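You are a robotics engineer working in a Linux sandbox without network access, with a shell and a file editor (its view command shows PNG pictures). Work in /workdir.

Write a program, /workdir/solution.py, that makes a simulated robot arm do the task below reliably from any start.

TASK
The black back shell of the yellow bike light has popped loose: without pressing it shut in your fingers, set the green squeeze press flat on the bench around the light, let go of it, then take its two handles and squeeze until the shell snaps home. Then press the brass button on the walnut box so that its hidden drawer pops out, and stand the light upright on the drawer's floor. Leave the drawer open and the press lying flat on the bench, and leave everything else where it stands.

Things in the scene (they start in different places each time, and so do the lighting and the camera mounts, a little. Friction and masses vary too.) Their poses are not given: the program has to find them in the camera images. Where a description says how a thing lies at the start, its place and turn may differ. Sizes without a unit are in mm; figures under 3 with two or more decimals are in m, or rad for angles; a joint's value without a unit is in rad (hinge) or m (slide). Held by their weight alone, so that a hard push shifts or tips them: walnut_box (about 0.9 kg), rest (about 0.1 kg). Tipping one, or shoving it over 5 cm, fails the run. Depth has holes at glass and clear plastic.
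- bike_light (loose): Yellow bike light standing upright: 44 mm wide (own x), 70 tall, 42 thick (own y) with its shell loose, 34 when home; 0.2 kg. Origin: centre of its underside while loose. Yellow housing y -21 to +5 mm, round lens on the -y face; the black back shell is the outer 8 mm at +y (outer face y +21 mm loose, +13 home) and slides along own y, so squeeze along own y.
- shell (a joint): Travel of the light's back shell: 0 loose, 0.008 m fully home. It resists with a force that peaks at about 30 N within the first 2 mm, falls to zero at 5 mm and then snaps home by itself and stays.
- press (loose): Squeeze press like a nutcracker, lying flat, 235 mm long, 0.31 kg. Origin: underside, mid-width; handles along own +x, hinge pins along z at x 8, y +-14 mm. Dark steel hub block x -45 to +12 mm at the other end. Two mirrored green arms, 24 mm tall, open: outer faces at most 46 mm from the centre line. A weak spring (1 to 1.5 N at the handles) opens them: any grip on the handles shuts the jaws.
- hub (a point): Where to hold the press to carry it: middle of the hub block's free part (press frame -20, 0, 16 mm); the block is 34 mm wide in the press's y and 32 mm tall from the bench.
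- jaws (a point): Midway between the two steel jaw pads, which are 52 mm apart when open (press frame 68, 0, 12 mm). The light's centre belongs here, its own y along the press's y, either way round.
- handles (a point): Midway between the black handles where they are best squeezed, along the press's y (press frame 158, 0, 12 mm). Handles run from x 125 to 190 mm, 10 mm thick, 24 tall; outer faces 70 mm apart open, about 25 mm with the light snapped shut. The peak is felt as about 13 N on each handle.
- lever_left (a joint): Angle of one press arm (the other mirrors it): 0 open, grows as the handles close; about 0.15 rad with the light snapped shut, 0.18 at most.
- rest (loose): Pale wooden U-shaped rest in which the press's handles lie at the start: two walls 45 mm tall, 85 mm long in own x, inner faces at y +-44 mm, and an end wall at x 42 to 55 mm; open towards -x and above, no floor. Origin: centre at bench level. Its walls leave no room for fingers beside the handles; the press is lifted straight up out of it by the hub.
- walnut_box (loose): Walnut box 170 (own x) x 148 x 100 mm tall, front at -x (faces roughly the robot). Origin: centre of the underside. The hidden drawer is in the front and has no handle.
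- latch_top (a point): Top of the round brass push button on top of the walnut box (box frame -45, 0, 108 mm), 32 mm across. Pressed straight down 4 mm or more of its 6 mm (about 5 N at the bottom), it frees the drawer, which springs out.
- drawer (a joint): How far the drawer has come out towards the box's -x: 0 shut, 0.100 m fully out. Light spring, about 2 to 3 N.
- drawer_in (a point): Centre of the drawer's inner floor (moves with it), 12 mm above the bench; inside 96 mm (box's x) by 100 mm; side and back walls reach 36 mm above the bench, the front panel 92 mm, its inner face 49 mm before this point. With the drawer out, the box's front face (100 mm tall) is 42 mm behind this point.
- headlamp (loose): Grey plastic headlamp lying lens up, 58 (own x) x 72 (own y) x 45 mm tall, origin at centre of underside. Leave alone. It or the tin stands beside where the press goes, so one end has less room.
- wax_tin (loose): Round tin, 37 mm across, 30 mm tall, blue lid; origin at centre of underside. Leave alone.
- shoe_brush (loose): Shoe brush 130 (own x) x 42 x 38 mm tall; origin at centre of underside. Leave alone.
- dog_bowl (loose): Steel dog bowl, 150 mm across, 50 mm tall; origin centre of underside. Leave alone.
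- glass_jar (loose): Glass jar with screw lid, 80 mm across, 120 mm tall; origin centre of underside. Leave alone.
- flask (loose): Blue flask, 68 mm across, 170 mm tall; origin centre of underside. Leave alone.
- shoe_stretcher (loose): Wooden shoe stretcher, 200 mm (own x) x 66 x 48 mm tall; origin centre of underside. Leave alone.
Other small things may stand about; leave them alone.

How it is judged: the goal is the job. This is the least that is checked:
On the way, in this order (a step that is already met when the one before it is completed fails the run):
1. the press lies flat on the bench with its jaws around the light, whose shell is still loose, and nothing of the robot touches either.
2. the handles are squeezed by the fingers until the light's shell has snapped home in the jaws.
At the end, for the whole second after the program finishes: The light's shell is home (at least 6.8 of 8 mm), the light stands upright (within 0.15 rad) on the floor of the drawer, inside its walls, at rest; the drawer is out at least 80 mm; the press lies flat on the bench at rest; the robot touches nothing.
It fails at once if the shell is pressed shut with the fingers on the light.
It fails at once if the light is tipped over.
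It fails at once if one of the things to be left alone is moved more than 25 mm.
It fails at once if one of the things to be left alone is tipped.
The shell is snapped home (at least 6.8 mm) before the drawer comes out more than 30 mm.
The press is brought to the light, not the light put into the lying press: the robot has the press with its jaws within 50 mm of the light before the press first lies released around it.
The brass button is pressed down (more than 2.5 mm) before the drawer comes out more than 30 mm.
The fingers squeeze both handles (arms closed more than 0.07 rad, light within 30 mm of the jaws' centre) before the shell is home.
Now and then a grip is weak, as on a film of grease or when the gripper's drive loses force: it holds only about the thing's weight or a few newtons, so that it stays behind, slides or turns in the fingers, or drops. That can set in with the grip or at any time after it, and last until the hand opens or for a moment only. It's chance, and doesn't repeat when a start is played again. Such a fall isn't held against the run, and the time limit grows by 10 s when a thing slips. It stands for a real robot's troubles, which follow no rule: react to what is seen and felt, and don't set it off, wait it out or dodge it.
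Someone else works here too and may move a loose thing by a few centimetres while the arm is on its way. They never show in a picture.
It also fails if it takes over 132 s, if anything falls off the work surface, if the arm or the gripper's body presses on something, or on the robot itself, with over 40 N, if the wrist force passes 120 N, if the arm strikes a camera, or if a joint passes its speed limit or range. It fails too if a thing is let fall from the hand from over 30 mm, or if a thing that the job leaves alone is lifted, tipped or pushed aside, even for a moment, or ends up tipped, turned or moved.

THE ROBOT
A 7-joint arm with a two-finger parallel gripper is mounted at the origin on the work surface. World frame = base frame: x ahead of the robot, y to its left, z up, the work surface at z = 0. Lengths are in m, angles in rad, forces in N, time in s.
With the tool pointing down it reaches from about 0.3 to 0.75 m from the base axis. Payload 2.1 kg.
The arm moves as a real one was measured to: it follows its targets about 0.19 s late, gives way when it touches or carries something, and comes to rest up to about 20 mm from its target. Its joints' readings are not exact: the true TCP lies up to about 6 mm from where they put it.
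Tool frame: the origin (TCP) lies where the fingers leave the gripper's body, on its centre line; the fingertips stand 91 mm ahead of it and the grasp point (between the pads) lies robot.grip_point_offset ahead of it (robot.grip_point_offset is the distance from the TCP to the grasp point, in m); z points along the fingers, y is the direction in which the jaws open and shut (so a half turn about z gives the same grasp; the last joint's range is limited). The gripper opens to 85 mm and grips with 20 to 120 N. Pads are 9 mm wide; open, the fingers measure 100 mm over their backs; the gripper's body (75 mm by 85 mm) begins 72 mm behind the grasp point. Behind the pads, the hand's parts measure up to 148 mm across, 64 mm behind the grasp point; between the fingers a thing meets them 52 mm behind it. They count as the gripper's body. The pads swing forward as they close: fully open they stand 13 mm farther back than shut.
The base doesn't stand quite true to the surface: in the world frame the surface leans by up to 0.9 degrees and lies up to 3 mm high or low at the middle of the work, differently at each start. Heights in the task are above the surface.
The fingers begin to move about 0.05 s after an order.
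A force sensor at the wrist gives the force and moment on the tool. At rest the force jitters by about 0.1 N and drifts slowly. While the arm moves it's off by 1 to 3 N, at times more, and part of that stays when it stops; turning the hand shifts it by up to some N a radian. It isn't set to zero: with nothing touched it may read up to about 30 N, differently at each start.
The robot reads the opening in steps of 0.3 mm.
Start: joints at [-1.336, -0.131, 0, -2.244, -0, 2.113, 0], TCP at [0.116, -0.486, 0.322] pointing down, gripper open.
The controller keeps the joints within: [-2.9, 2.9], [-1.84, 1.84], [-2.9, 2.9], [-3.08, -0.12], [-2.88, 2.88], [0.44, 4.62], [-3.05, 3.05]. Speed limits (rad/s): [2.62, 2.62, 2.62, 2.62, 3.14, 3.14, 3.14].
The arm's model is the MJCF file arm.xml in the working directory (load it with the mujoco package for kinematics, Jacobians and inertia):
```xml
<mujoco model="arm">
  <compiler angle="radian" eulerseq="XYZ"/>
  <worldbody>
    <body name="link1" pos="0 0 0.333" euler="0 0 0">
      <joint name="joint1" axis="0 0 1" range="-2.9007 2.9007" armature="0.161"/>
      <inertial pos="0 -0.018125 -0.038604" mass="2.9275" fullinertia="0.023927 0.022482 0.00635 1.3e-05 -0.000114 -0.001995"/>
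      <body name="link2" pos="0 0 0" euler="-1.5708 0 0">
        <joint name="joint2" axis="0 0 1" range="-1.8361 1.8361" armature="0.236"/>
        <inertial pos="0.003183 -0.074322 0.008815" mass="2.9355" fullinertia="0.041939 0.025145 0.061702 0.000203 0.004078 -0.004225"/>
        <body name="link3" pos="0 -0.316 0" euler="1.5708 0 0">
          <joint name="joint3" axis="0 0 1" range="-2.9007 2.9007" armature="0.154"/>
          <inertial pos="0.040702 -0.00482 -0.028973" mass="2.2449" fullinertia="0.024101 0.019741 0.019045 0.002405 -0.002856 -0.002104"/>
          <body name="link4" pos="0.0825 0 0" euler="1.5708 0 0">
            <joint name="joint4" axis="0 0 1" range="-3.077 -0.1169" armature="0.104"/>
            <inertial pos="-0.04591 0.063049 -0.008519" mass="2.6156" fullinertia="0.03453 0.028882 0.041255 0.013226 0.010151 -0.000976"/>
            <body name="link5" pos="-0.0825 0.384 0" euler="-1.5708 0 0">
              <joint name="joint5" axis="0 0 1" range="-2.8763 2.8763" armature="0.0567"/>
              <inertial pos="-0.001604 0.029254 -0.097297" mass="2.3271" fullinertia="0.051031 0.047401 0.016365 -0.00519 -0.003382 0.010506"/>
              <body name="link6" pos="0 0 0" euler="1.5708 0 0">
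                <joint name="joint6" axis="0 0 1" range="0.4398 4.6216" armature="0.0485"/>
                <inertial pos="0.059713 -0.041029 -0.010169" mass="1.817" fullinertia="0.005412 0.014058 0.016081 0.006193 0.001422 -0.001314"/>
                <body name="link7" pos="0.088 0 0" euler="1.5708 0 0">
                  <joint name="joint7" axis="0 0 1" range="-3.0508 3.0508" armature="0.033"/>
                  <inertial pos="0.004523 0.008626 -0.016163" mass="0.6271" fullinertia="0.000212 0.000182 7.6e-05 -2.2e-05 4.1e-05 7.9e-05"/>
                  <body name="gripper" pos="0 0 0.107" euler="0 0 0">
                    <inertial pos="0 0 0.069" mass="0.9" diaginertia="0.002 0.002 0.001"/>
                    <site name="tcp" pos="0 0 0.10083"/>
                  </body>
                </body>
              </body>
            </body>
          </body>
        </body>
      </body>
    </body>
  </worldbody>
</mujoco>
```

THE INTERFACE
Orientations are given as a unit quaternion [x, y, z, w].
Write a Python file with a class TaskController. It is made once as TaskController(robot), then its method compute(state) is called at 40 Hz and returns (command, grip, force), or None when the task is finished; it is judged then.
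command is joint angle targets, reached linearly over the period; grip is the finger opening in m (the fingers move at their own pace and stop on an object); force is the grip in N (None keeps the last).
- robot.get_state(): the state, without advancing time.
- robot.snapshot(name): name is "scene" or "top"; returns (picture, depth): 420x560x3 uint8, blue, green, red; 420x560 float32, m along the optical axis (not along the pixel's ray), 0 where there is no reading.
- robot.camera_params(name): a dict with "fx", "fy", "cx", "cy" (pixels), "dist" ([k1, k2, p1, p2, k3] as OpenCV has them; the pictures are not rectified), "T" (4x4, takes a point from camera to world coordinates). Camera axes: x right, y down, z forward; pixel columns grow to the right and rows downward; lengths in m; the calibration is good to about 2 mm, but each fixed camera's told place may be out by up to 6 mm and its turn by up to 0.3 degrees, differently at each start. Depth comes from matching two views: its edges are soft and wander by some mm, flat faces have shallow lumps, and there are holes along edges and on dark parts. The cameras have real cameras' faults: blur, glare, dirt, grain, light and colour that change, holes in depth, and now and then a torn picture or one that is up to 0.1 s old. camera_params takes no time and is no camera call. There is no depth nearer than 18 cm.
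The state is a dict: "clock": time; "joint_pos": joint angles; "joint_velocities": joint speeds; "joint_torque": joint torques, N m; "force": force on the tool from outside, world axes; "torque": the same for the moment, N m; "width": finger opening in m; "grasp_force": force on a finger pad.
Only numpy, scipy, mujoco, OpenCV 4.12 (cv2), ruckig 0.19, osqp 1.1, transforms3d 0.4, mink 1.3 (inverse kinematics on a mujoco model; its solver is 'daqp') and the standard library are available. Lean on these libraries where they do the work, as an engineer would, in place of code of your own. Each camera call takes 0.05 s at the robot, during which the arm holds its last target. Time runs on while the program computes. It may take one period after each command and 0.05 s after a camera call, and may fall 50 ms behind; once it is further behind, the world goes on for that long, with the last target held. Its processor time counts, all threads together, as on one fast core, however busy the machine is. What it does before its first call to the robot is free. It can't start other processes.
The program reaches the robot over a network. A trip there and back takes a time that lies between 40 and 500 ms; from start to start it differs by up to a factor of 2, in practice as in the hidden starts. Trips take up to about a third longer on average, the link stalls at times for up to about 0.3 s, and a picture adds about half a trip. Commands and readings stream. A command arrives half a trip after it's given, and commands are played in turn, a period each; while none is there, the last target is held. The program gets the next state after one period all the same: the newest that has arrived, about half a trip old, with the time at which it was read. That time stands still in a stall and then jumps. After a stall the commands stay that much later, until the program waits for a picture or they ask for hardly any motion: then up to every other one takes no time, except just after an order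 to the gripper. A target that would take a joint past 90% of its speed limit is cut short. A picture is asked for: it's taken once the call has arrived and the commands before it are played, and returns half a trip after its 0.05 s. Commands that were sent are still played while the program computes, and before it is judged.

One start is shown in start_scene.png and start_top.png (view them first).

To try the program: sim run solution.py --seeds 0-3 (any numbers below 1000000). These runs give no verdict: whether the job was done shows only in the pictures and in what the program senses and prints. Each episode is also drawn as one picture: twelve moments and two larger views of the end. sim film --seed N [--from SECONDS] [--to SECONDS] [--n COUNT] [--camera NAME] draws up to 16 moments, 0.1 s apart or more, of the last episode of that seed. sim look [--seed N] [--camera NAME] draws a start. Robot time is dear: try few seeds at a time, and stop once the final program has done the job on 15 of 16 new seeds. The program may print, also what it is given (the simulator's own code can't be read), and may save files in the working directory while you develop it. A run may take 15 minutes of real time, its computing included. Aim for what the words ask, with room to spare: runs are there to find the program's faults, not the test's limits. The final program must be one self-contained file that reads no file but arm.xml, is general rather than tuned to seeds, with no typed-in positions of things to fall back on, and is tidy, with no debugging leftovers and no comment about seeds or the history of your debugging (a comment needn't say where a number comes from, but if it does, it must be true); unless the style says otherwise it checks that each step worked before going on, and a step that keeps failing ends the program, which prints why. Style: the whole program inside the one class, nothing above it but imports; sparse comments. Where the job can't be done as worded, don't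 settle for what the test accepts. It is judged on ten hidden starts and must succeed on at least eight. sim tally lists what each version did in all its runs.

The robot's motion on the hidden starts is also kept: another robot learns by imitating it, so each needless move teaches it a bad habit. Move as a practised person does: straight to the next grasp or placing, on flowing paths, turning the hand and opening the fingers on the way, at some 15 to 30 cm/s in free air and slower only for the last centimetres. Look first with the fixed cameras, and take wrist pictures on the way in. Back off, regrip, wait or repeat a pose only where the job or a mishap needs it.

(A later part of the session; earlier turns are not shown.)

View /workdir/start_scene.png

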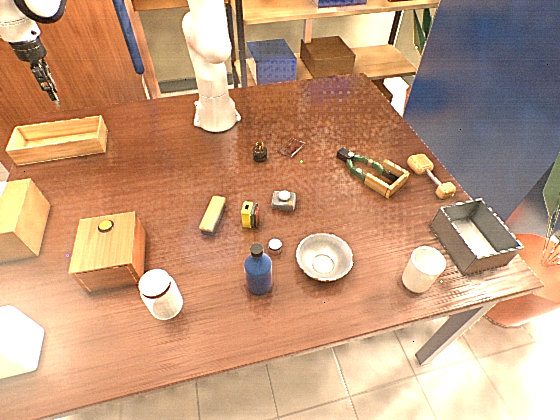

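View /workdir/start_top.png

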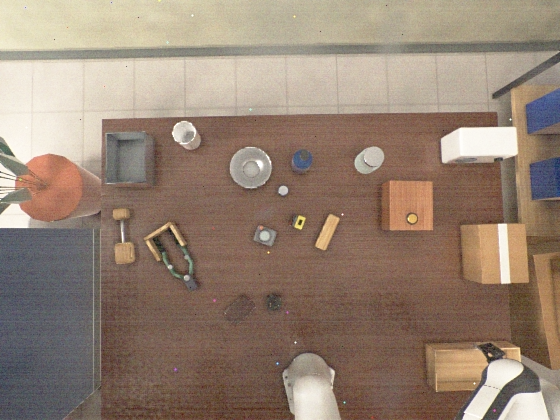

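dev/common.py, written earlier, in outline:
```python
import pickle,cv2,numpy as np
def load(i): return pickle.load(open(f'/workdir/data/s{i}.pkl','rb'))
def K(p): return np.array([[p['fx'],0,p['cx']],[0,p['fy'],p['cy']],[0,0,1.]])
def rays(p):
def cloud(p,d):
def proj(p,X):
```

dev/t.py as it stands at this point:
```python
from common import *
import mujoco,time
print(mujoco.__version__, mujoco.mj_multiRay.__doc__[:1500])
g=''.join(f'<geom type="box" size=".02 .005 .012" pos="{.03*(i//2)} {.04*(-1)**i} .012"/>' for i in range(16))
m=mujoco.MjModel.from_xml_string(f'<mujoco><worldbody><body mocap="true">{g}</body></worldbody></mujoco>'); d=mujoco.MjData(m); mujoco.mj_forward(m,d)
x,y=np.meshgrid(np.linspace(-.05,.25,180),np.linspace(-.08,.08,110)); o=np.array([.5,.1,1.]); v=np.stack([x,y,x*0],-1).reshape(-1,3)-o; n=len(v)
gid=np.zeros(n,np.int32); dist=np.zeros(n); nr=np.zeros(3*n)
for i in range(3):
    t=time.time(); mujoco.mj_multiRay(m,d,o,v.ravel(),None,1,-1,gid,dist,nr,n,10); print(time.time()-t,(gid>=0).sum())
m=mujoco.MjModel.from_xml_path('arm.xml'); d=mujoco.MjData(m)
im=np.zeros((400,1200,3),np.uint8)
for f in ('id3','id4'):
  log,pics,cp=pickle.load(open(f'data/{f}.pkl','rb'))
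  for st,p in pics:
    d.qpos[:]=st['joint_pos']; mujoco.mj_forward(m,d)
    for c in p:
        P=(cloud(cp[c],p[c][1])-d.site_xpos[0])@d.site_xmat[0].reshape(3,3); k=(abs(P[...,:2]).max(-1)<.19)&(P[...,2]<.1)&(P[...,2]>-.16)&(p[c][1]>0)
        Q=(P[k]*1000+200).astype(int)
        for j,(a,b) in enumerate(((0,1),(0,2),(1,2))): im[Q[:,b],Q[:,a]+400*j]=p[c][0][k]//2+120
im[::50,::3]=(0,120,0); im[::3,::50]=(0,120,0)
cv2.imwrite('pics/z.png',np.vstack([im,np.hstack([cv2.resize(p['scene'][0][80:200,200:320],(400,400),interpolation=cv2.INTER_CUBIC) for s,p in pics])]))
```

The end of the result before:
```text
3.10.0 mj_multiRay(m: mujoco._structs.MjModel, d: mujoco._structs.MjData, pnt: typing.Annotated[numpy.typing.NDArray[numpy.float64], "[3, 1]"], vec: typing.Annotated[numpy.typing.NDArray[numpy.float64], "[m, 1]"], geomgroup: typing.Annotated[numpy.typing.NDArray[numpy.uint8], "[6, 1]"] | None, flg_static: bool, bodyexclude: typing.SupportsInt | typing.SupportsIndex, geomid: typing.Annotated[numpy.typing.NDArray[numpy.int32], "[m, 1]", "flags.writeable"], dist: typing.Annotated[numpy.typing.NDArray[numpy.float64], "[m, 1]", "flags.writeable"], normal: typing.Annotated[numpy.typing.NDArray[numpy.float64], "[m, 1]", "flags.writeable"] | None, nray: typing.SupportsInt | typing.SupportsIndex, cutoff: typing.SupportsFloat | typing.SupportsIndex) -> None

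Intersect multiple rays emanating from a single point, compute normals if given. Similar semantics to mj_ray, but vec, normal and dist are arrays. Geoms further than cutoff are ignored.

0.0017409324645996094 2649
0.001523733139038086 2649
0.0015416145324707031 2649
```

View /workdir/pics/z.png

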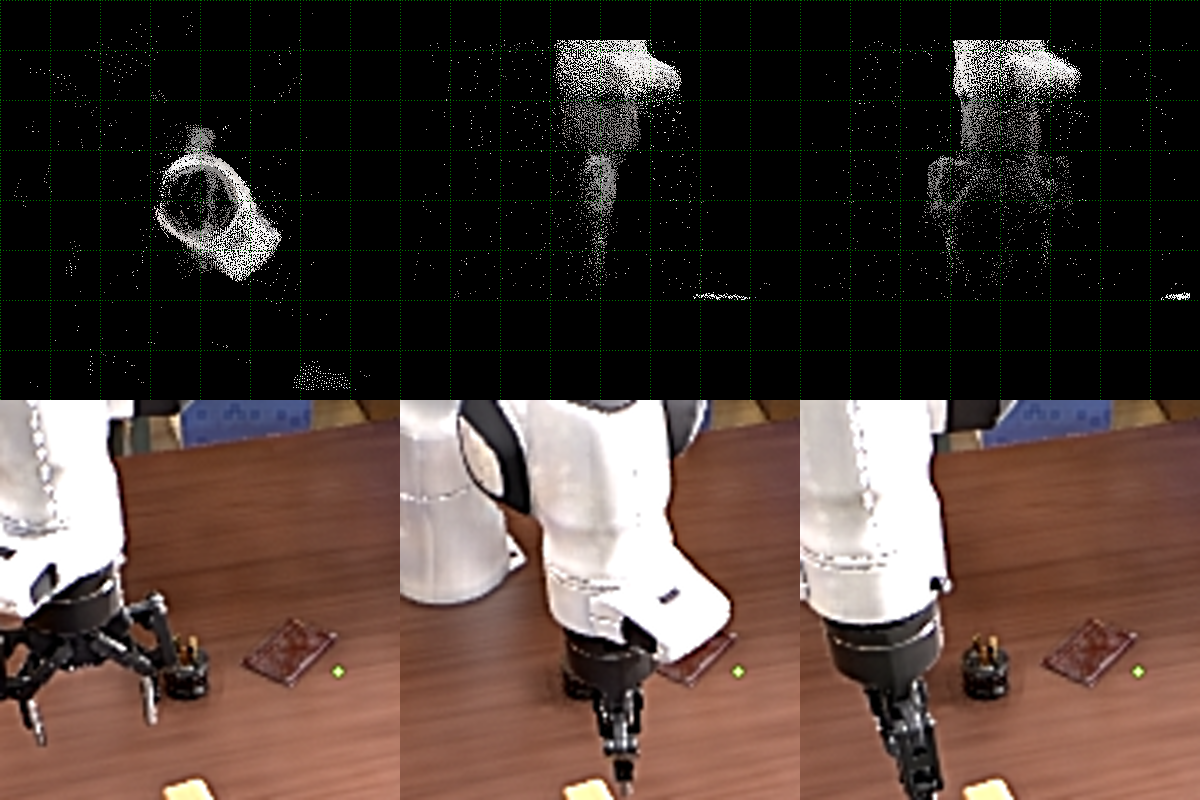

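```bash
cd /workdir; cat > dev/head.py <<'E'
from collections import deque
from types import SimpleNamespace

import cv2
import mink
import mujoco
import numpy as np
from scipy.interpolate import BSpline
from scipy.spatial.transform import Rotation


class TaskController:
    """Snaps the bike light shut with the press and stands it in the walnut box's drawer.

    Poses are 4x4 matrices in the bench frame (z = 0 on the bench as the cameras see it).
    """

E
cat > dev/vision.py <<'E'
    # ------------------------------------------------------------------ geometry

    @staticmethod
    def pose(x=0.0, y=0.0, z=0.0, yaw=0.0):
        c, s = np.cos(yaw), np.sin(yaw)
        return np.array([[c, -s, 0, x], [s, c, 0, y], [0, 0, 1, z], [0, 0, 0, 1.0]])

    @staticmethod
    def yaw_of(T):
        return np.arctan2(T[1, 0], T[0, 0])

    @staticmethod
    def apply(T, points):
        return np.asarray(points) @ T[:3, :3].T + T[:3, 3]

    @staticmethod
    def wrap(angle):
        return (angle + np.pi) % (2 * np.pi) - np.pi

    @staticmethod
    def nudged(T, step):
        """T shifted by step[:3] and turned about its origin by the rotation vector step[3:]."""
        out = T.copy()
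        out[:3, 3] += step[:3]
        out[:3, :3] = Rotation.from_rotvec(step[3:]).as_matrix() @ T[:3, :3]
        return out

    @staticmethod
    def offset(T, start):
        return np.r_[T[:3, 3] - start[:3, 3], Rotation.from_matrix(T[:3, :3] @ start[:3, :3].T).as_rotvec()]

    # ------------------------------------------------------------------ models of the things

    def build_models(self):
        """Boxes and cylinders (given in mm) that are ray-cast and compared with the pictures."""
        def geom(paint, kind, size, pos, euler=(0, 0, 0)):
            size, pos, euler = (' '.join(map(str, v)) for v in (np.divide(size, 1e3), np.divide(pos, 1e3), euler))
            return paint, f'<geom type="{kind}" size="{size}" pos="{pos}" euler="{euler}"/>'

        def block(paint, *spans):
            return geom(paint, 'box', np.ptp(spans, axis=1) / 2, np.mean(spans, axis=1))

        def post(paint, x, y, radius, z):
            return geom(paint, 'cylinder', (radius, np.ptp(z) / 2), (x, y, np.mean(z)))

        def bar(paint, a, b, thick):
            d = np.subtract(b, a)
            return geom(paint, 'box', (np.hypot(*d) / 2 + 1, thick / 2, 12), (*np.add(a, b) / 2, 12),
                        (0, 0, np.degrees(np.arctan2(d[1], d[0]))))

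        press = [block('hub', (-45, 12), (-17, 17), (0, 32)), post('steel', self.G[0], 0, self.G[1], (32, 34))]
        for s in (1, -1):
            bends = [(x, s * y) for x, y in ((8, self.G[2]), self.G[3:5], self.G[5:7], (self.G[7], 30), (190, 30))]
            press += [bar(p, a, b, t) for p, a, b, t in
                      zip(('green', 'green', 'green', 'handle'), bends, bends[1:], (self.G[8], self.G[8], self.G[8], 10))]
            press.append(post('steel', 68, s * (26+self.G[9]), self.G[9], (0, 24.5)))
        parts = {
            'press': press,
            'rest': [block('pine', (-42, 42), (44, self.G[10]), (0, 45)), block('pine', (-42, 42), (-self.G[10], -44), (0, 45)),
                     block('pine', (42, 55), (-self.G[10], self.G[10]), (0, 45))],
            'light': [block('yellow', (-22, 22), (-21, 5), (0, 70)), block('switch', (-self.G[11], self.G[11]), (self.G[12], self.G[13]), (69, 71)),
                      geom('lens', 'cylinder', (self.G[14], 0.5), (0, -21, self.G[15]), (90, 0, 0))],
            'shell': [block('shell', (-self.G[16], self.G[16]), (13, 21), (1, self.G[17])), block('sleeve', (-19, 19), (5, 13), (3, self.G[18])),
                      block('reflector', (-13, 13), (20, 21.4), (self.G[19]-5, self.G[19]+5))],
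            'box': [block('walnut', (-85, 85), (-74, 74), (0, 100)), post('bezel', -45, 0, self.G[20], (100, 102)),
                    post('brass', -45, 0, 16, (102, 108))],
            'drawer': [block('panel', (-84, -76), (-60, 60), (4, 92)), block('tray', (-76, 25), (-54, 54), (6, 12)),
                       block('tray', (-76, 25), (50, 54), (12, 36)), block('tray', (-76, 25), (-54, -50), (12, 36))],
            'hand': [post('hand', 0, 0, 60, (190, 400)), post('hand', 0, 0, 47, (130, 190)),
                     block('hand', (-22, 22), (-76, 76), (68, 140)), block('hand', (-15, 15), (-56, 56), (42, 68))],
            'finger_a': [block('hand', (-9, 9), (-3, 14), (-2, 44))],
            'finger_b': [block('hand', (-9, 9), (-14, 3), (-2, 44))],
        }
        bodies = ''.join(f'<body name="{name}" mocap="true">{"".join(xml for _, xml in geoms)}</body>'
                         for name, geoms in parts.items())
        self.models = mujoco.MjModel.from_xml_string(f'<mujoco><worldbody>{bodies}</worldbody></mujoco>')
        self.models_data = mujoco.MjData(self.models)
        self.names = list(parts)
        # The last entry of these tables stands for a ray that hits nothing.
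        self.paints, self.geom_paint = np.unique([p for g in parts.values() for p, _ in g] + ['~'], return_inverse=True)
        self.geom_body = np.r_[self.models.geom_bodyid - 1, -1]

    def stage(self, poses):
        poses = dict(poses)
        if 'light' in poses:
            poses['shell'] = poses['light'] @ self.pose(y=-self.shell_travel)
        if 'box' in poses:
            poses['drawer'] = poses['box'] @ self.pose(x=-self.drawer_travel)
        for i, name in enumerate(self.names):
            T = poses.get(name, self.pose(z=50))
            self.models_data.mocap_pos[i] = T[:3, 3]
            mujoco.mju_mat2Quat(self.models_data.mocap_quat[i], T[:3, :3].ravel())
        mujoco.mj_kinematics(self.models, self.models_data)
        mujoco.mj_comPos(self.models, self.models_data)

    def render(self, cam, window, shifts=((0, 0),)):
        """Geom, point and normal seen in each pixel of the window, once for each sub-pixel shift."""
        rays = np.stack([cam.rays[window] + (u / cam.K[0, 0], v / cam.K[1, 1], 0) for u, v in shifts]) @ cam.T[:3, :3].T
        rays /= np.linalg.norm(rays, axis=-1, keepdims=True)
        geom, reach, normal = np.zeros(rays.shape[:3], np.int32), np.zeros(rays.shape[:3]), np.zeros(rays.shape)
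        mujoco.mj_multiRay(self.models, self.models_data, cam.T[:3, 3].copy(), rays.ravel(), None, True, -1,
                           geom.ravel(), reach.ravel(), normal.ravel(), geom.size, 5.0)
        return geom, cam.T[:3, 3] + rays * reach[..., None], normal

    # ------------------------------------------------------------------ cameras

    def open_camera(self, name):
        p = self.robot.camera_params(name)
        K = np.array([[p['fx'], 0, p['cx']], [0, p['fy'], p['cy']], [0, 0, 1]])
        pixels = np.mgrid[:560, :420].T.astype(np.float32)
        rays = cv2.undistortPoints(pixels.reshape(-1, 1, 2), K, np.asarray(p['dist'])).reshape(420, 560, 2)
        return SimpleNamespace(name=name, K=K, dist=np.asarray(p['dist']), T=np.array(p['T']),
                               rays=np.dstack([rays, np.ones((420, 560))]))

    def shoot(self, cam):
        picture, depth = self.robot.snapshot(cam.name)
        return SimpleNamespace(cam=cam, depth=depth, picture=cv2.GaussianBlur(picture.astype(np.float32), (0, 0), 0.7))

    def project(self, cam, points):
        local = self.apply(np.linalg.inv(cam.T), np.reshape(points, (-1, 3)))
        return cv2.projectPoints(local, np.zeros(3), np.zeros(3), cam.K, cam.dist)[0].reshape(-1, 2)

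    def cloud(self, view, window=np.s_[:, :]):
        depth = view.depth[window]
        return self.apply(view.cam.T, view.cam.rays[window] * np.where(depth > 0, depth, np.nan)[..., None])

    def window(self, cam, points, margin):
        pixels = self.project(cam, points)
        u0, v0 = np.clip(pixels.min(0) - margin, 0, (550, 410)).astype(int)
        u1, v1 = np.clip(pixels.max(0) + margin + 2, 10, (560, 420)).astype(int)
        return np.s_[v0:v1, u0:u1]

    def corners(self, name, T):
        return self.apply(T, np.stack(np.meshgrid(*self.BOUNDS[name]), -1).reshape(-1, 3))

    def bench_frame(self, view):
        """The bench's pose in the world according to one camera's depth."""
        points = self.cloud(view, np.s_[::3, ::3]).reshape(-1, 3) - self.MIDDLE
        points = points[(np.abs(points) < (0.25, 0.45, 0.03)).all(1)]
        A, plane = np.c_[points[:, :2], np.ones(len(points))], np.array([0, 0, np.median(points[:, 2])])
        for band in (0.015, 0.008, 0.006, 0.005):
            near = np.abs(A @ plane - points[:, 2]) < band
            plane = np.linalg.lstsq(A[near], points[near, 2], rcond=None)[0]
        return np.array([0, 0, plane[2], plane[1], -plane[0], 0])

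    # ------------------------------------------------------------------ finding things

    def search(self, view, name, guess, reach, turns, hidden_by=()):
        """Slide the thing's tint and height templates over the picture; returns (pose, score)."""
        cam, top = view.cam, guess[2, 3] + self.BOUNDS[name][2][1]
        area = np.vstack([self.corners(name, self.nudged(guess, np.r_[d, 0, 0, 0, turn]))
                          for d in np.multiply(reach, [(1, 1), (1, -1), (-1, 1), (-1, -1)]) for turn in turns])
        wide = self.window(cam, area, 6)
        b, g, r = cv2.split(view.picture[wide])
        tint = np.minimum(g - r, g - b + 12) * 8 + 80 if name == 'press' else (g - b - 1.2 * np.abs(r - g)) * 2.5
        tint = np.clip(tint / (g + 60), 0, 1)
        z = self.cloud(view, wide)[..., 2]
        known = np.isfinite(z).astype(np.float32)
        z = np.where(known, z, cv2.blur(np.nan_to_num(z), (5, 5)) / (cv2.blur(known, (5, 5)) + 1e-3))
        seen = np.dstack([tint, np.clip(z / top, 0, 1)]) * (z < top + 0.025)[..., None]
        best = guess, -1.0
        for turn in turns:
            T = self.nudged(guess, np.r_[0, 0, 0, 0, 0, turn])
            self.stage({**dict(hidden_by), name: T})
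            small = self.window(cam, self.corners(name, T), 4)
            geom, points, _ = self.render(cam, small)
            own = np.isin(self.geom_body[geom[0]], [self.names.index(n) for n in self.PARTS[name]])
            tinted = np.isin(self.paints, ('green', 'yellow', 'brass'))[self.geom_paint[geom[0]]]
            template = cv2.GaussianBlur(np.dstack([tinted * own, points[0, ..., 2] / top * own]), (0, 0), 1.0)
            scores = cv2.matchTemplate(seen.astype(np.float32), template.astype(np.float32), cv2.TM_CCOEFF_NORMED)
            _, score, _, (u, v) = cv2.minMaxLoc(scores)
            if score > best[1] and own.any():
                centre = points[0][own].mean(0)
                pixel = self.project(cam, centre)[0] + (u + wide[1].start - small[1].start, v + wide[0].start - small[0].start)
                ray = cam.T[:3, :3] @ np.r_[cv2.undistortPoints(pixel[None, None], cam.K, cam.dist)[0, 0], 1]
                T[:3, 3] += cam.T[:3, 3] + ray * (centre[2] - cam.T[2, 3]) / ray[2] - centre
                best = T, score
        return best

    def compare(self, view, window, poses, free, tolerance):
        """Normal equations for the free things' poses from the difference of picture and rendering.

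        Each paint's colour and shading are solved for, and the background is filled in from around the things.
        """
        cam, picture = view.cam, view.picture[window]
        geom, points, normal = self.render(cam, window, ((-.375, -.125), (.125, -.375), (.375, .125), (-.125, .375)))
        paint, body, shape = self.geom_paint[geom], self.geom_body[geom], picture.shape[:2]

        def soft(image, sigma=0.95):
            return cv2.GaussianBlur(np.asarray(image, np.float32), (0, 0), sigma)

        def grown(mask, size):
            return cv2.dilate(mask.astype(np.uint8), cv2.getStructuringElement(cv2.MORPH_ELLIPSE, (size, size))) > 0

        covered = (geom >= 0).any(0)
        own = [np.isin(body, [self.names.index(n) for n in self.PARTS[name]]) for name in free]
        wanted = np.any(own, axis=(0, 1))
        tops = cv2.dilate(np.where(geom >= 0, points[..., 2], 0).max(0), np.ones((9, 9)))
        blocked = grown((self.paints == 'hand')[paint].any(0) | (self.cloud(view, window)[..., 2] > tops + 0.03), 3)
        use = grown(wanted, 7) & ~blocked
        size = 6 * len(free)
        if (wanted & use).sum() < 20:
            return np.zeros((size, size)), np.zeros(size), np.zeros(len(free))
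        outside = (~grown(covered, 5) & ~blocked)[..., None]
        behind = (soft(picture * outside, 2) + 1e-2 * soft(picture * outside, 5)) / \
            (soft(outside, 2) + 1e-2 * soft(outside, 5) + 1e-9)[..., None]
        backdrop = behind * (1 - soft((geom >= 0).mean(0)))[..., None]

        shading = np.concatenate([np.ones(geom.shape + (1,)), normal], -1).astype(np.float32)
        basis = np.dstack([soft((shading * (paint == p)[..., None]).mean(0)) for p in np.unique(paint[geom >= 0])])
        A, target = basis[use].astype(float), (picture - backdrop)[use]
        ridge = np.diag(np.tile([1e-3, 0.3, 0.3, 0.3], A.shape[1] // 4))
        # Differences along the bench's own colour are mostly shadow and grain, and count for less.
        hue = np.median(behind[use], axis=0) + 1
        whiten = np.eye(3) - 0.6 * np.outer(hue, hue) / (hue @ hue)
        weight = np.ones(len(A))
        for _ in range(2):
            colours = np.linalg.solve(A.T * weight @ A + ridge, A.T * weight @ target)
            error = (target - A @ colours) @ whiten
            weight = 1 / (1 + (error ** 2).sum(1) / tolerance ** 2)
        drawn = (basis @ colours + backdrop) @ whiten
        self.debug = picture, basis @ colours + backdrop, use, (weight*(error**2).sum(1)).sum()
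        slope = np.stack(np.gradient(drawn, axis=(1, 0)), -1)[use]

        J, everything = [], soft((geom >= 0).mean(0))[use] + 1e-3
        for name, mask in zip(free, own):
            share = soft(mask.mean(0))[use]
            point = soft((points * mask[..., None]).mean(0))[use] / (share[:, None] + 1e-9)
            point[share < 1e-4] = poses[name][:3, 3]
            local = self.apply(np.linalg.inv(cam.T), point)
            pull = slope * (cam.K[0, 0] / local[:, 2] * share / everything)[:, None, None]
            pull = np.dstack([pull, -(pull * (local[:, None, :2] / local[:, None, 2:])).sum(-1)]) @ cam.T[:3, :3].T
            J += [-pull, -np.cross((point - poses[name][:3, 3])[:, None], pull)]
        J = np.dstack(J).reshape(-1, size)
        weight = np.repeat(weight, 3)
        # Neighbouring pixels err together, hence the inflated variance.
        weight /= 10 * np.average(error.ravel() ** 2, weights=weight)
        return J.T * weight @ J, J.T * weight @ error.ravel(), np.array([(m.any(0) & use).sum() for m in own])

    def refine(self, views, poses, free, rounds=8):
        """Gauss-Newton fit of the poses in `free`, which maps a name to its six prior deviations."""
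        poses, start = dict(poses), dict(poses)
        prior = 1 / np.concatenate(list(free.values())) ** 2
        outline = np.vstack([self.corners(name, poses[name]) for name in free])
        windows = [self.window(view.cam, outline, 8) for view in views]
        for k in range(rounds):
            self.stage(poses)
            H, g, _ = map(sum, zip(*[self.compare(v, w, poses, free, 50 if k < 2 else 25) for v, w in zip(views, windows)]))
            drift = np.concatenate([self.offset(poses[name], start[name]) for name in free])
            steps = np.linalg.solve(H + np.diag(prior), g - prior * drift).reshape(-1, 6)
            for name, step in zip(free, steps):
                poses[name] = self.nudged(poses[name], step * (1.4 if k < 3 else 1))
            if k >= 2 and (np.abs(steps) < [2e-4] * 3 + [4e-3] * 3).all():
                break
        return {name: poses[name] for name in free}

E
cat > dev/const.py <<'E'
    G = np.array([0,10,14,42,40,88,40,125,11,7,57, 8,-13,-3,13,46,22,69,67,54,20.])
    MIDDLE = np.array([0.5, 0.0, 0.0])
    BOUNDS = {'press': ((-.045, .190), (-.046, .046), (0, .034)), 'rest': ((-.043, .055), (-.057, .057), (0, .045)),
              'light': ((-.022, .022), (-.021, .021), (0, .071)), 'box': ((-.085, .085), (-.074, .074), (0, .108))}
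    PARTS = {'press': ['press'], 'rest': ['rest'], 'light': ['light', 'shell'], 'box': ['box']}
    LYING = np.array([0.02, 0.02, 1e-5, 1e-5, 1e-5, 0.3])

E
cat > dev/tv.py <<'E'
from common import *
import time,sys
cv2.setNumThreads(1)
np.set_printoptions(precision=1,suppress=True,linewidth=170)
exec(''.join(open(f'dev/{n}.py').read() for n in ('head','const','vision')))
class R:
    def __init__(s,i): s.d=load(i); s.k=0
    def camera_params(s,n): return s.d[n+'_p']
    def snapshot(s,n): return s.d[n][s.k]
def setup(i):
    c=TaskController(); c.robot=R(i); c.build_models(); c.shell_travel=c.drawer_travel=0
    V=[c.shoot(c.open_camera(n)) for n in ('top','scene')]
    M=c.pose(*c.MIDDLE); c.pl=[]
    for v in V:
        b=c.bench_frame(v); c.pl.append(b[2:5]*1000); v.cam.T=M@np.linalg.inv(c.nudged(M,b))@v.cam.T
    return c,V
if __name__=='__main__':
  rows=[];res={}
  for i in range(14):
    c,V=setup(i); t=time.process_time(); P={}; sc=[]
    for n,turns in (('box',np.arange(-4,5)*.2),('press',np.arange(36)*np.pi/18),('light',np.arange(16)*np.pi/8)):
        T,s=c.search(V[0],n,c.pose(*c.MIDDLE),(.2,.45),turns); sc.append(s)
        P[n],s=c.search(V[0],n,T,.015,np.arange(-2,3)*.06 if n!='light' else np.arange(24)*np.pi/12); sc.append(s)
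    P['rest']=P['press']@c.pose(.153); t1=time.process_time()-t
    out=[];row=[]
    for v in V:
        Q=dict(P)
        for ns in (['box'],['press','rest'],['light']):
            if v is V[1]:
                T,s=c.search(v,ns[0],Q[ns[0]],.02,[0]); sc.append(s)
                for n in ns[::-1]: Q[n]=T@np.linalg.inv(Q[ns[0]])@Q[n]
            Q.update(c.refine([v],Q,{n:c.LYING for n in ns}))
            if ns!=['box']:
              k=2 if len(ns)>1 else 5
              for a in c.debug[:2]:
                a=cv2.resize(np.clip(a,0,255).astype(np.uint8),None,fx=k,fy=k,interpolation=cv2.INTER_CUBIC)[:200,:200]; b=np.zeros((200,200,3),np.uint8); b[:a.shape[0],:a.shape[1]]=a; row.append(b)
        out.append(Q); P=Q
    rows.append(np.hstack(row)); res[i]=out
    print(i,'t %.2f %.2f'%(t1,time.process_time()-t),(np.array(sc)*100).astype(int),*c.pl,*[c.offset(out[1][n],out[0][n])[[0,1,5]]*[1e3,1e3,57] for n in ('box','press','light')], c.offset(np.linalg.inv(out[0]['press'])@out[0]['rest'],np.eye(4))[[0,1,5]]*[1e3,1e3,57])
  cv2.imwrite('pics/z.png',np.vstack(rows[:9])); pickle.dump(res,open('data/poses.pkl','wb'))
E
OMP_NUM_THREADS=1 OPENBLAS_NUM_THREADS=1 python dev/tv.py
```

View /workdir/pics/z.png

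```text
0 t 0.48 0.67 [92 95 58 63 95 94 86 56 92] [5.4 9.8 2.5] [ 5.2 12.3  5.1] [-10.7  -0.4  -0.1] [-10.1  -5.2   1.1] [-10.2  -2.2  -1.6] [144.6   2.2   1.8]
1 t 0.52 0.73 [94 96 60 65 97 97 94 64 95] [ 3.7  4.9 13.2] [-9.2  3.  12.3] [ 0.2 -4.4 -0. ] [ -2.  -13.7  -0.3] [-0.3 -8.8  1. ] [149.1  -2.4   0.5]
2 t 0.51 0.78 [93 95 62 65 93 93 98 58 95] [-2.5 13.   0.9] [ 3.  10.9  3.1] [ 2.9 -4.9  0.6] [ 7.9 -4.7  1.2] [ 4.6 -4.   0.3] [144.1  -1.7  -0.3]
3 t 0.50 0.71 [93 95 65 68 95 95 95 61 92] [ -3.2   0.6 -13.8] [ -3.9   1.8 -15.1] [0.7 1.5 0.1] [5.4 4.2 0.1] [2.8 4.3 0.3] [149.4   0.5   0.3]
4 t 0.51 0.73 [93 96 64 66 93 95 98 60 90] [-6.8 10.9 -5.6] [-9.  15.  -2.8] [-10.4   5.2   0. ] [-10.4   2.8   0.6] [-12.7   4.2   1.1] [147.1   2.2   1.7]
5 t 0.52 0.71 [92 96 60 65 93 93 95 60 96] [-7.1 -3.7 10.7] [ 6.5 -1.7 12.8] [2.2 2.1 0.5] [-2.1 -2.4  1.3] [0.4 0.7 3. ] [147.3  -0.5   0.9]
6 t 0.50 0.68 [92 96 62 62 95 95 89 55 92] [ 1.  -1.9 10.7] [3.2 3.4 9.8] [4.4 3.4 0.1] [ 5.5  3.2 -0.5] [ 5.   2.6 -1.5] [150.    2.8   0.2]
7 t 0.54 0.81 [94 96 61 62 94 94 90 62 92] [ -2.7  10.6 -11.8] [-4.1 12.  -3.7] [-5.4  7.3 -0.1] [-7.4  4.7 -0.7] [-6.5  5.2 -1.2] [148.5   3.3   1.6]
8 t 0.52 0.79 [90 93 64 68 93 94 93 61 85] [ 3.2 -6.6 10.1] [-1.1 -0.3  9.5] [-10.2   1.4   0.4] [-10.   -2.5   0.2] [-10.9  -0.6   0.1] [154.3  -3.3   4.1]
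9 t 0.52 0.77 [92 95 65 65 94 95 90 55 90] [4.9 0.2 4.4] [-3.1 -4.4  3.1] [ 6.8  0.  -0.7] [ 6.1  1.4 -0.1] [ 5.5  0.4 -2.1] [146.3   3.    0.9]
10 t 0.53 0.74 [93 97 62 64 93 94 90 58 94] [ 4.5  9.1 11.4] [0.3 7.3 7.9] [ 2.8  2.1 -0.1] [ 2.4  5.8 -0.3] [0.5 4.5 1.8] [144.4  -1.1   0.4]
11 t 0.50 0.68 [93 95 56 58 92 92 98 59 90] [0.6 3.5 5.6] [0.8 2.3 6.7] [-4.3 -0.9  0.1] [-2.7 -3.8 -0.3] [-5.8 -2.  -1. ] [147.4   1.6   0.7]
12 t 0.53 0.75 [90 96 54 58 91 92 92 57 95] [-7.3 -5.8 -2.4] [-0.6 -4.9 -2.1] [5.1 0.6 0.1] [ 7.  -5.9 -0.5] [ 4.1 -2.1  1.6] [146.9  -0.4   0.2]
13 t 0.53 0.76 [92 95 63 64 94 94 94 58 93] [ -8.6  -3.6 -12.1] [ -5.   -9.1 -14.9] [-0.6 -4.4  0.1] [ 2.9 -2.2  0.8] [-0.3 -2.9 -0.1] [150.1   1.3  -0.9]
```

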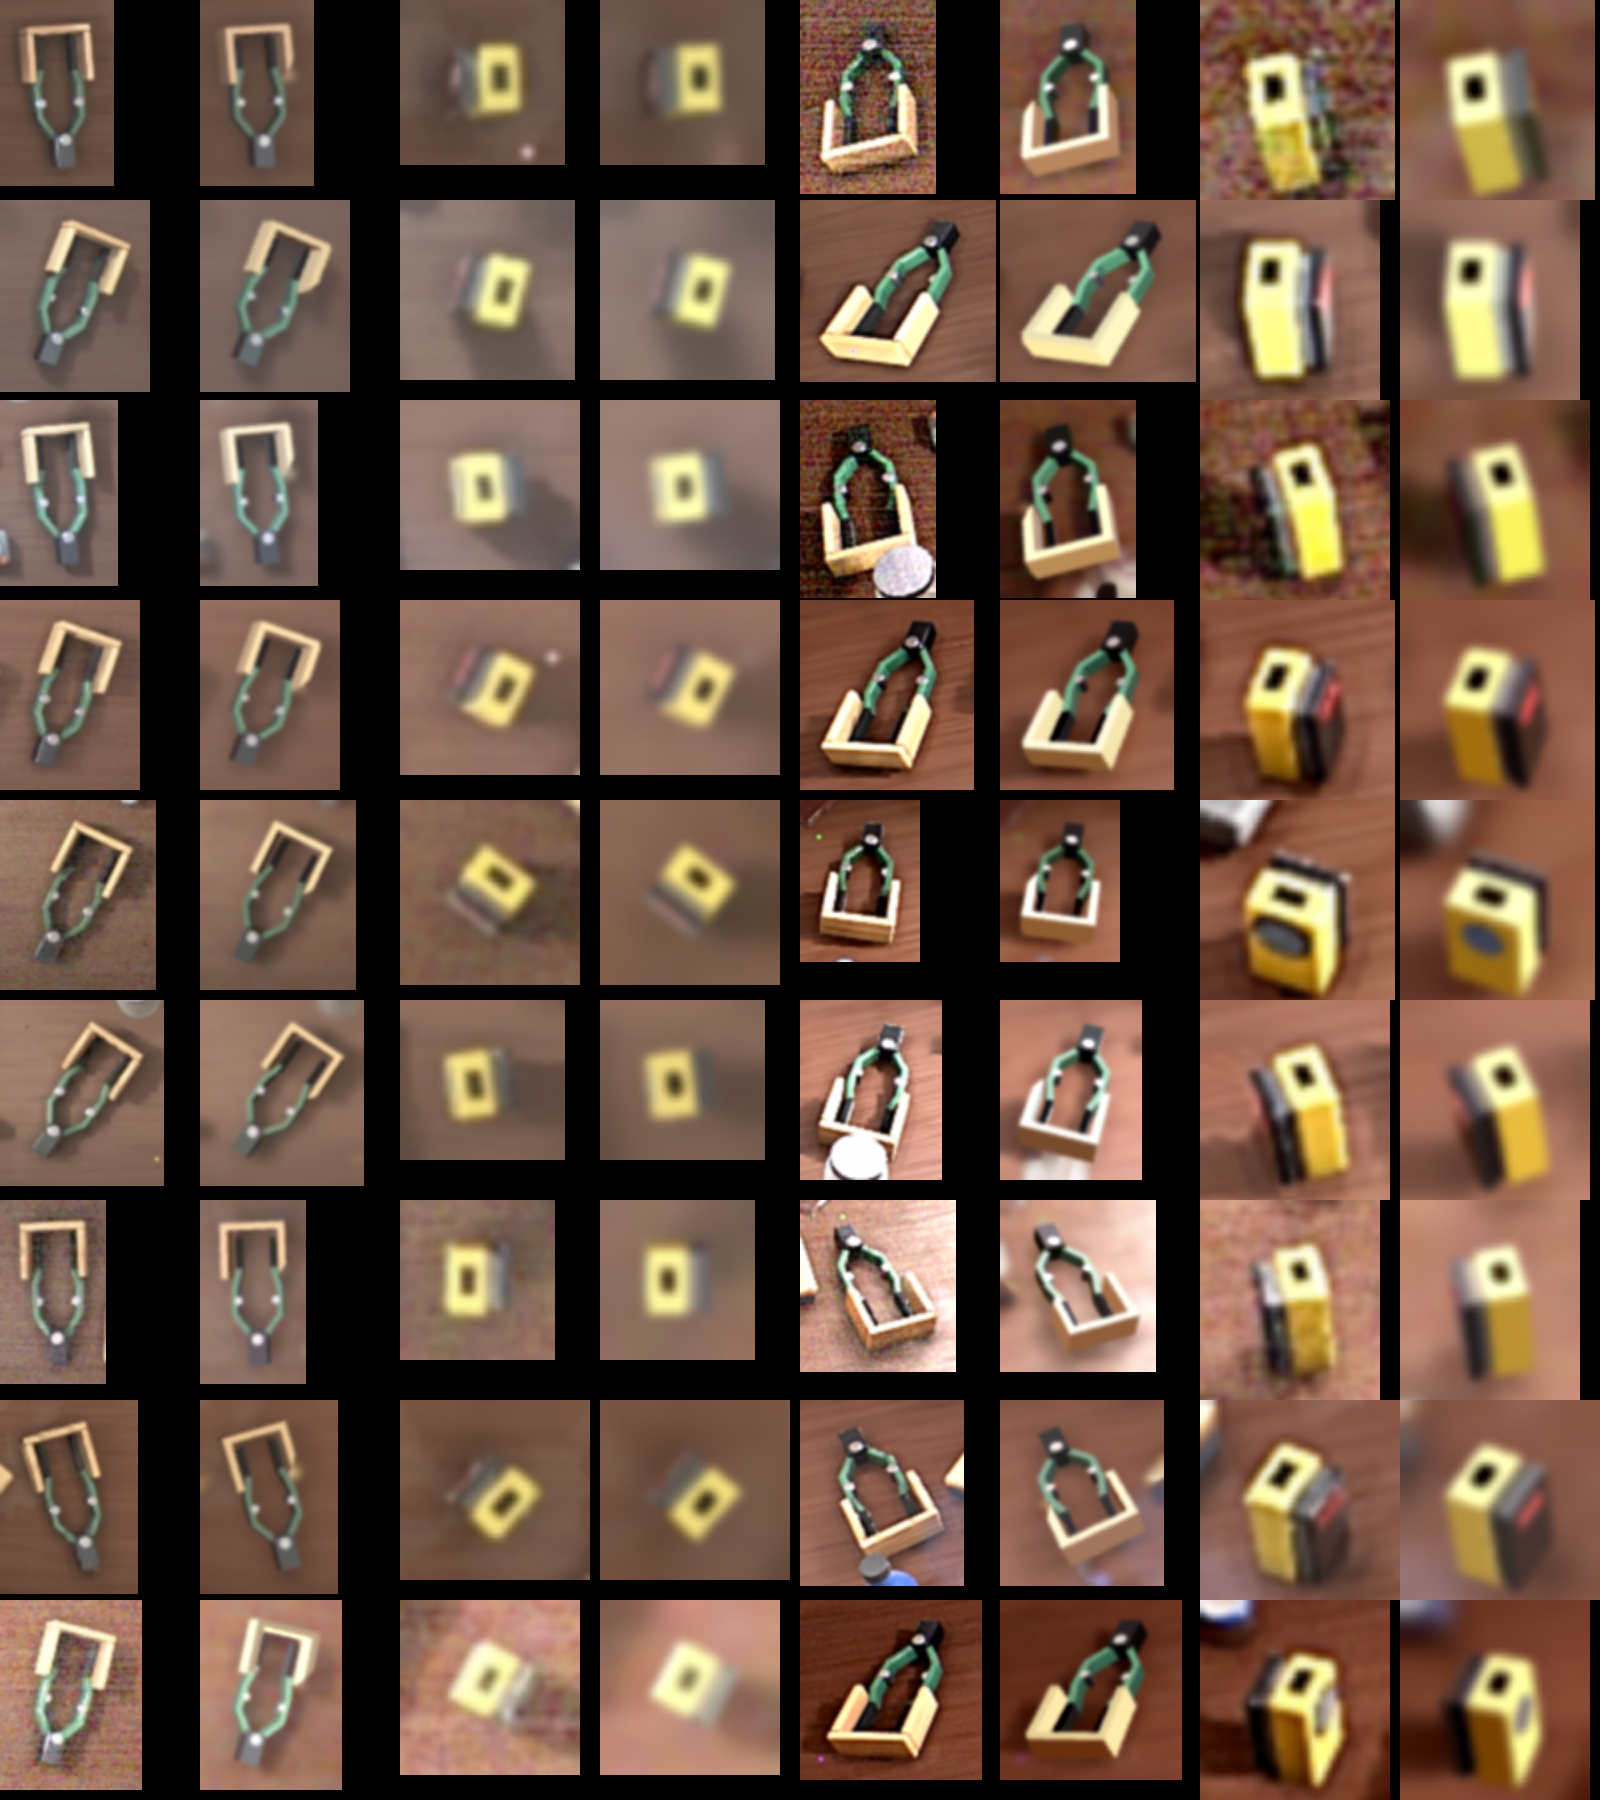

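```bash
cd /workdir; export OMP_NUM_THREADS=1 OPENBLAS_NUM_THREADS=1; sed -i 's/def soft(image, sigma=0.95)/def soft(image, sigma=self.BLUR[cam.name])/' dev/vision.py; sed -i "s/^    MIDDLE/    BLUR = {'top': 0.95, 'scene': 0.7}\n    MIDDLE/" dev/const.py; sed -i 's/c.pose(.153)/c.pose(.140)/' dev/tv.py; python dev/tv.py | cut -c1-3,80-; cat > dev/geo.py <<'E'
from tv import *
res=pickle.load(open('data/poses.pkl','rb'))
S=[1,2,3,4,5,7,9,10,11,12,13]; C={i:setup(i) for i in S}
groups={'press':([0,1,2,3,4,5,6,7,8,9,10],['press','rest']),'light':(list(range(11,20)),['light']),'box':([20],['box'])}
G=TaskController.G
def cost(ns,masks):
    c0=C[S[0]][0]; c0.build_models(); tot=0
    for i in S:
        c,V=C[i]; c.models,c.models_data=c0.models,c0.models_data
        for k,v in enumerate(V):
            P=res[i][k]; c.stage(P); w=c.window(v.cam,np.vstack([c.corners(n,P[n]) for n in ns]),8)
            c.compare(v,w,P,{n:0 for n in ns},25); a,b,u,_=c.debug; u=masks.setdefault((i,k),u)
            tot+=np.log1p(((a-b)[u]**2).sum(1)/40**2).sum()
    return tot
for it,h in enumerate((2,1.5,1,1,.7)):
    for g,(idx,ns) in groups.items():
        m={}; c0=cost(ns,m)
        for j in idx:
            g0=G[j]; G[j]=g0+h; a=cost(ns,m); G[j]=g0-h; b=cost(ns,m); cv=a+b-2*c0
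            G[j]=g0+(np.clip(h*(b-a)/(2*cv),-1.5*h,1.5*h) if cv>0 else h*np.sign(b-a)); c0=cost(ns,m)
        for i in S:
            c,V=C[i]
            for k,v in enumerate(V): res[i][k].update(c.refine([v],res[i][k],{n:c.LYING for n in ns}))
        print(g,round(c0),G[idx])
for cam in ('top','scene'):
    b0=TaskController.BLUR[cam]; o=[]
    for b in (.5,.6,.7,.8,.9,1.,1.1): TaskController.BLUR[cam]=b; o.append(cost(['light'],{}))
    print(cam,np.array(o)); TaskController.BLUR[cam]=b0
print(np.array([c.offset(np.linalg.inv(res[i][k]['press'])@res[i][k]['rest'],np.eye(4))[[0,1,5]]*[1e3,1e3,57] for i in S for k in (0,1)]).T)
E
python dev/geo.py
```

```text
0 t6  -0.4  -0.1] [-10.4  -5.    0.7] [-10.2  -2.2  -1.8] [144.6   2.1   1.8]
1 t0.2 -4.3 -0. ] [ -2.4 -13.8  -0.3] [-0.4 -8.7  0.7] [149.1  -2.7   0.3]
2 t3.3 -4.9  0.6] [ 7.8 -4.8  1.3] [ 4.7 -3.9  0.5] [144.2  -1.3  -0.2]
3 t.1] [0.7 1.6 0.1] [4.9 4.1 0.1] [ 2.8  4.3 -0.1] [149.3   0.6   0.3]
4 t10.5   5.2  -0. ] [-10.7   2.8   0.8] [-12.5   4.3   0.4] [147.1   2.2   1.7]
5 t.2 2.2 0.5] [-2.4 -2.3  1.5] [0.4 0.8 3.4] [147.1  -0.2   1.2]
6 t  3.5 -0.1] [ 5.3  3.2 -0.3] [ 4.9  2.7 -1.1] [149.9   3.    0.4]
7 t [-5.4  7.3 -0. ] [-7.8  4.6 -0.9] [-6.6  5.1 -1.1] [142.3  -8.5   1.2]
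8 t10.3   1.3   0.3] [-9.7 -2.4  0.2] [-11.   -0.5  -0.9] [147.1   2.1   2.2]
9 t  0.1 -0.6] [ 6.   1.3 -0.1] [ 5.4  0.4 -2.2] [146.4   2.5   0.8]
10 9  2.2 -0.2] [ 2.2  5.6 -0. ] [0.7 4.5 1.1] [144.3  -1.1   0.6]
11 0.9 -0. ] [-3.1 -3.7 -0. ] [-5.4 -2.   0.4] [147.3   1.6   0.6]
12 5.1 0.7 0.1] [ 6.5 -6.2 -0. ] [ 4.1 -2.3  1.5] [146.9  -0.4   0.2]
13 4.9] [-0.5 -4.5  0.2] [ 2.5 -2.   0.1] [-0.4 -2.9  0.5] [149.8  -1.6  -1.6]
press 18587 [  2.   10.1  14.3  44.8  37.1  90.   39.4 122.    8.8   7.4  55.9]
light 3211 [  9.3 -13.   -3.3  15.   49.   20.7  69.3  64.   56.7]
box 15339 [21.6]
press 17680 [  3.3  10.2  14.9  42.5  37.   91.5  39.3 122.5   8.7   7.6  55.8]
light 3128 [  9.2 -13.   -3.6  17.2  49.4  20.3  68.6  63.2  56.5]
box 15339 [21.6]
press 17626 [  3.3  10.2  14.3  41.7  36.8  92.2  39.3 122.    8.2   7.7  55.8]
light 3125 [  9.1 -13.   -3.6  18.1  49.6  20.2  67.9  63.   56.6]
box 15331 [21.5]
press 17572 [  3.3  10.2  14.   41.2  36.7  93.7  39.2 122.8   8.4   7.7  55.8]
light 3109 [  9.1 -13.   -3.7  17.9  49.2  20.1  67.4  62.6  57.1]
box 15327 [21.5]
press 17547 [  3.4  10.2  13.8  41.2  36.7  94.8  39.3 122.8   8.3   7.7  55.7]
light 3108 [  9.2 -13.   -3.7  17.9  49.1  20.1  66.7  62.3  56.9]
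box 15339 [21.5]
top [3185.7 3099.9 3065.8 3065.3 3088.7 3131.6 3191. ]
scene [3201.3 3095.5 3107.9 3194.3 3329.4 3500.  3697.4]
[[150.7 152.2 145.9 146.9 150.8 150.3 148.7 148.7 148.5 148.9 143.9 150.2 147.8 148.5 145.3 147.7 148.6 147.7 149.1 148.  151.7 152. ]
 [ -2.7  -1.5  -2.2  -0.9  -1.    0.6   2.3   1.4  -0.3  -1.6  -7.4   3.4   3.7   3.6  -1.2  -0.7   1.8   2.4  -0.1   1.5  -0.3  -0.5]
 [  0.1   0.2  -0.4  -0.3  -0.3   0.2   1.3   0.5   1.    0.3   1.    0.9   1.2   1.1   0.    0.7   0.4   1.    0.    0.5  -1.2  -1.6]]
```

```bash
cd /workdir; export OMP_NUM_THREADS=1 OPENBLAS_NUM_THREADS=1; python - <<'E'
import re
s=open('dev/vision.py').read()
a=s.index("        press = [block('hub'"); b=s.index("            'drawer': [")
s=s[:a]+'''        press = [block('hub', (-45, 12), (-17, 17), (0, 32)), post('steel', 3, 0, 10, (32, 34))]
        for s in (1, -1):
            bends = [(x, s * y) for x, y in ((8, 14), (41, 37), (95, 39), (123, 30), (190, 30))]
            press += [bar('green', a, b, 8.5) for a, b in zip(bends[:3], bends[1:])]
            press += [bar('handle', *bends[3:], 10), post('steel', 68, s * 33.5, 7.5, (0, 24.5))]
        parts = {
            'press': press,
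            'rest': [block('pine', (-42, 42), (44, 56), (0, 45)), block('pine', (-42, 42), (-56, -44), (0, 45)),
                     block('pine', (42, 55), (-56, 56), (0, 45))],
            'light': [block('yellow', (-22, 22), (-21, 5), (0, 70)), block('switch', (-9, 9), (-13, -3.5), (69, 71)),
                      geom('lens', 'cylinder', (17.5, 0.5), (0, -21, 49), (90, 0, 0))],
            'shell': [block('shell', (-20.5, 20.5), (13, 21), (1, 67)), block('sleeve', (-19, 19), (5, 13), (3, 63)),
                      block('reflector', (-13, 13), (20, 21.4), (52, 62))],
            'box': [block('walnut', (-85, 85), (-74, 74), (0, 100)), post('bezel', -45, 0, 21.5, (100, 102)),
                    post('brass', -45, 0, 16, (102, 108))],
'''+s[b:]
open('dev/vision.py','w').write(s)
s=open('dev/const.py').read(); s=re.sub(r'    G = .*\n','',s).replace("'top': 0.95, 'scene': 0.7","'top': 0.8, 'scene': 0.65"); open('dev/const.py','w').write(s)
E
sed -i 's/c.pose(.140)/c.pose(.149)/' dev/tv.py; python dev/tv.py >/dev/null; cat > dev/reg.py <<'E'
from tv import *
res=pickle.load(open('data/poses.pkl','rb')); c=TaskController
for i,(a,b) in res.items():
    pts=lambda P:np.array([c.apply(P['box'],[0,0,0]),c.apply(P['light'],[0,0,0]),c.apply(P['press'],[.06,0,0])])[:,:2]@[1,1j]
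    A,B=pts(a),pts(b); z=np.vdot(B-B.mean(),A-A.mean())/np.vdot(B-B.mean(),B-B.mean())
    r=lambda z:(((B-B.mean())*z-(A-A.mean()))*1000).round(1)
    print(i,'%.4f %.2f'%(abs(z),np.angle(z)*57),r(z/abs(z)),r(z),np.array([c.offset(b[n],a[n])[5]*57 for n in ('box','light','press')]))
E
python dev/reg.py
```

```text
0 0.9942 -0.07 [ 0.4+1.7j  0.3+0.1j -0.7-1.8j] [-0. -0.1j  0.1+0.1j -0. -0.j ] [-0.1 -1.4  0.5]
1 0.9883 0.04 [ 0.9+4.4j  0.3+0.1j -1.1-4.5j] [ 0.3+0.j  -0.5+0.j   0.2-0.1j] [-0.   0.3  0.2]
2 1.0024 -0.43 [ 0.2-0.6j -0.4-0.1j  0.2+0.6j] [ 0.1+0.1j -0.3-0.1j  0.2+0.j ] [0.5 0.9 0.6]
3 1.0049 -0.21 [-0.1-2.1j -0.2+0.6j  0.3+1.4j] [ 0. -0.1j -0.1+0.3j  0.1-0.2j] [ 0.1 -0.9  0.2]
4 1.0028 -0.02 [ 0.4+0.8j -1.2-0.3j  0.8-0.4j] [ 0.5-0.2j -1. -0.2j  0.5+0.4j] [-0.   0.3  0.5]
5 1.0045 -0.32 [-0. +1.5j  0.1+0.1j -0. -1.7j] [ 0.-0.1j -0.+0.2j  0.-0.1j] [0.5 3.4 1.1]
6 1.0027 0.09 [ 0. +0.8j -0.4-0.2j  0.3-0.6j] [ 0.2+0.1j -0.5-0.1j  0.3+0.j ] [-0.1 -1.3 -0.6]
7 0.9942 0.17 [ 0.5+1.8j -0.1-0.3j -0.4-1.5j] [ 0. +0.1j -0.1-0.1j  0.1+0.1j] [-0.  -1.2 -0.3]
8 0.9967 -0.05 [ 0.5+1.3j -0.8-0.1j  0.3-1.2j] [ 0.4+0.1j -0.9-0.1j  0.4+0.j ] [ 0.4 -1.2  0.2]
9 0.9990 -0.03 [ 0.5-0.4j -0.8+0.1j  0.4+0.3j] [ 0.4-0.j  -0.8+0.1j  0.4-0.1j] [-0.6 -2.7 -0.2]
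10 0.9949 -0.09 [ 0.3-1.9j -0.3+0.4j -0. +1.5j] [ 0.1-0.1j -0.1+0.3j  0. -0.2j] [-0.2  0.7  0.1]
11 1.0043 0.07 [ 0.3+1.4j -1. -0.2j  0.7-1.3j] [ 0.6+0.2j -1.2-0.1j  0.7-0.1j] [-0.1  1.2  0.1]
12 1.0089 -0.04 [-0.3+3.1j -1.1+0.5j  1.4-3.6j] [ 0.4-0.4j -1.1+0.9j  0.7-0.5j] [ 0.2  1.1 -0.2]
13 1.0063 -0.18 [-0. -1.9j -0.9-0.j   0.9+1.9j] [ 0.1+0.2j -0.4-0.3j  0.3+0.1j] [ 0.2 -0.2  0.5]
```

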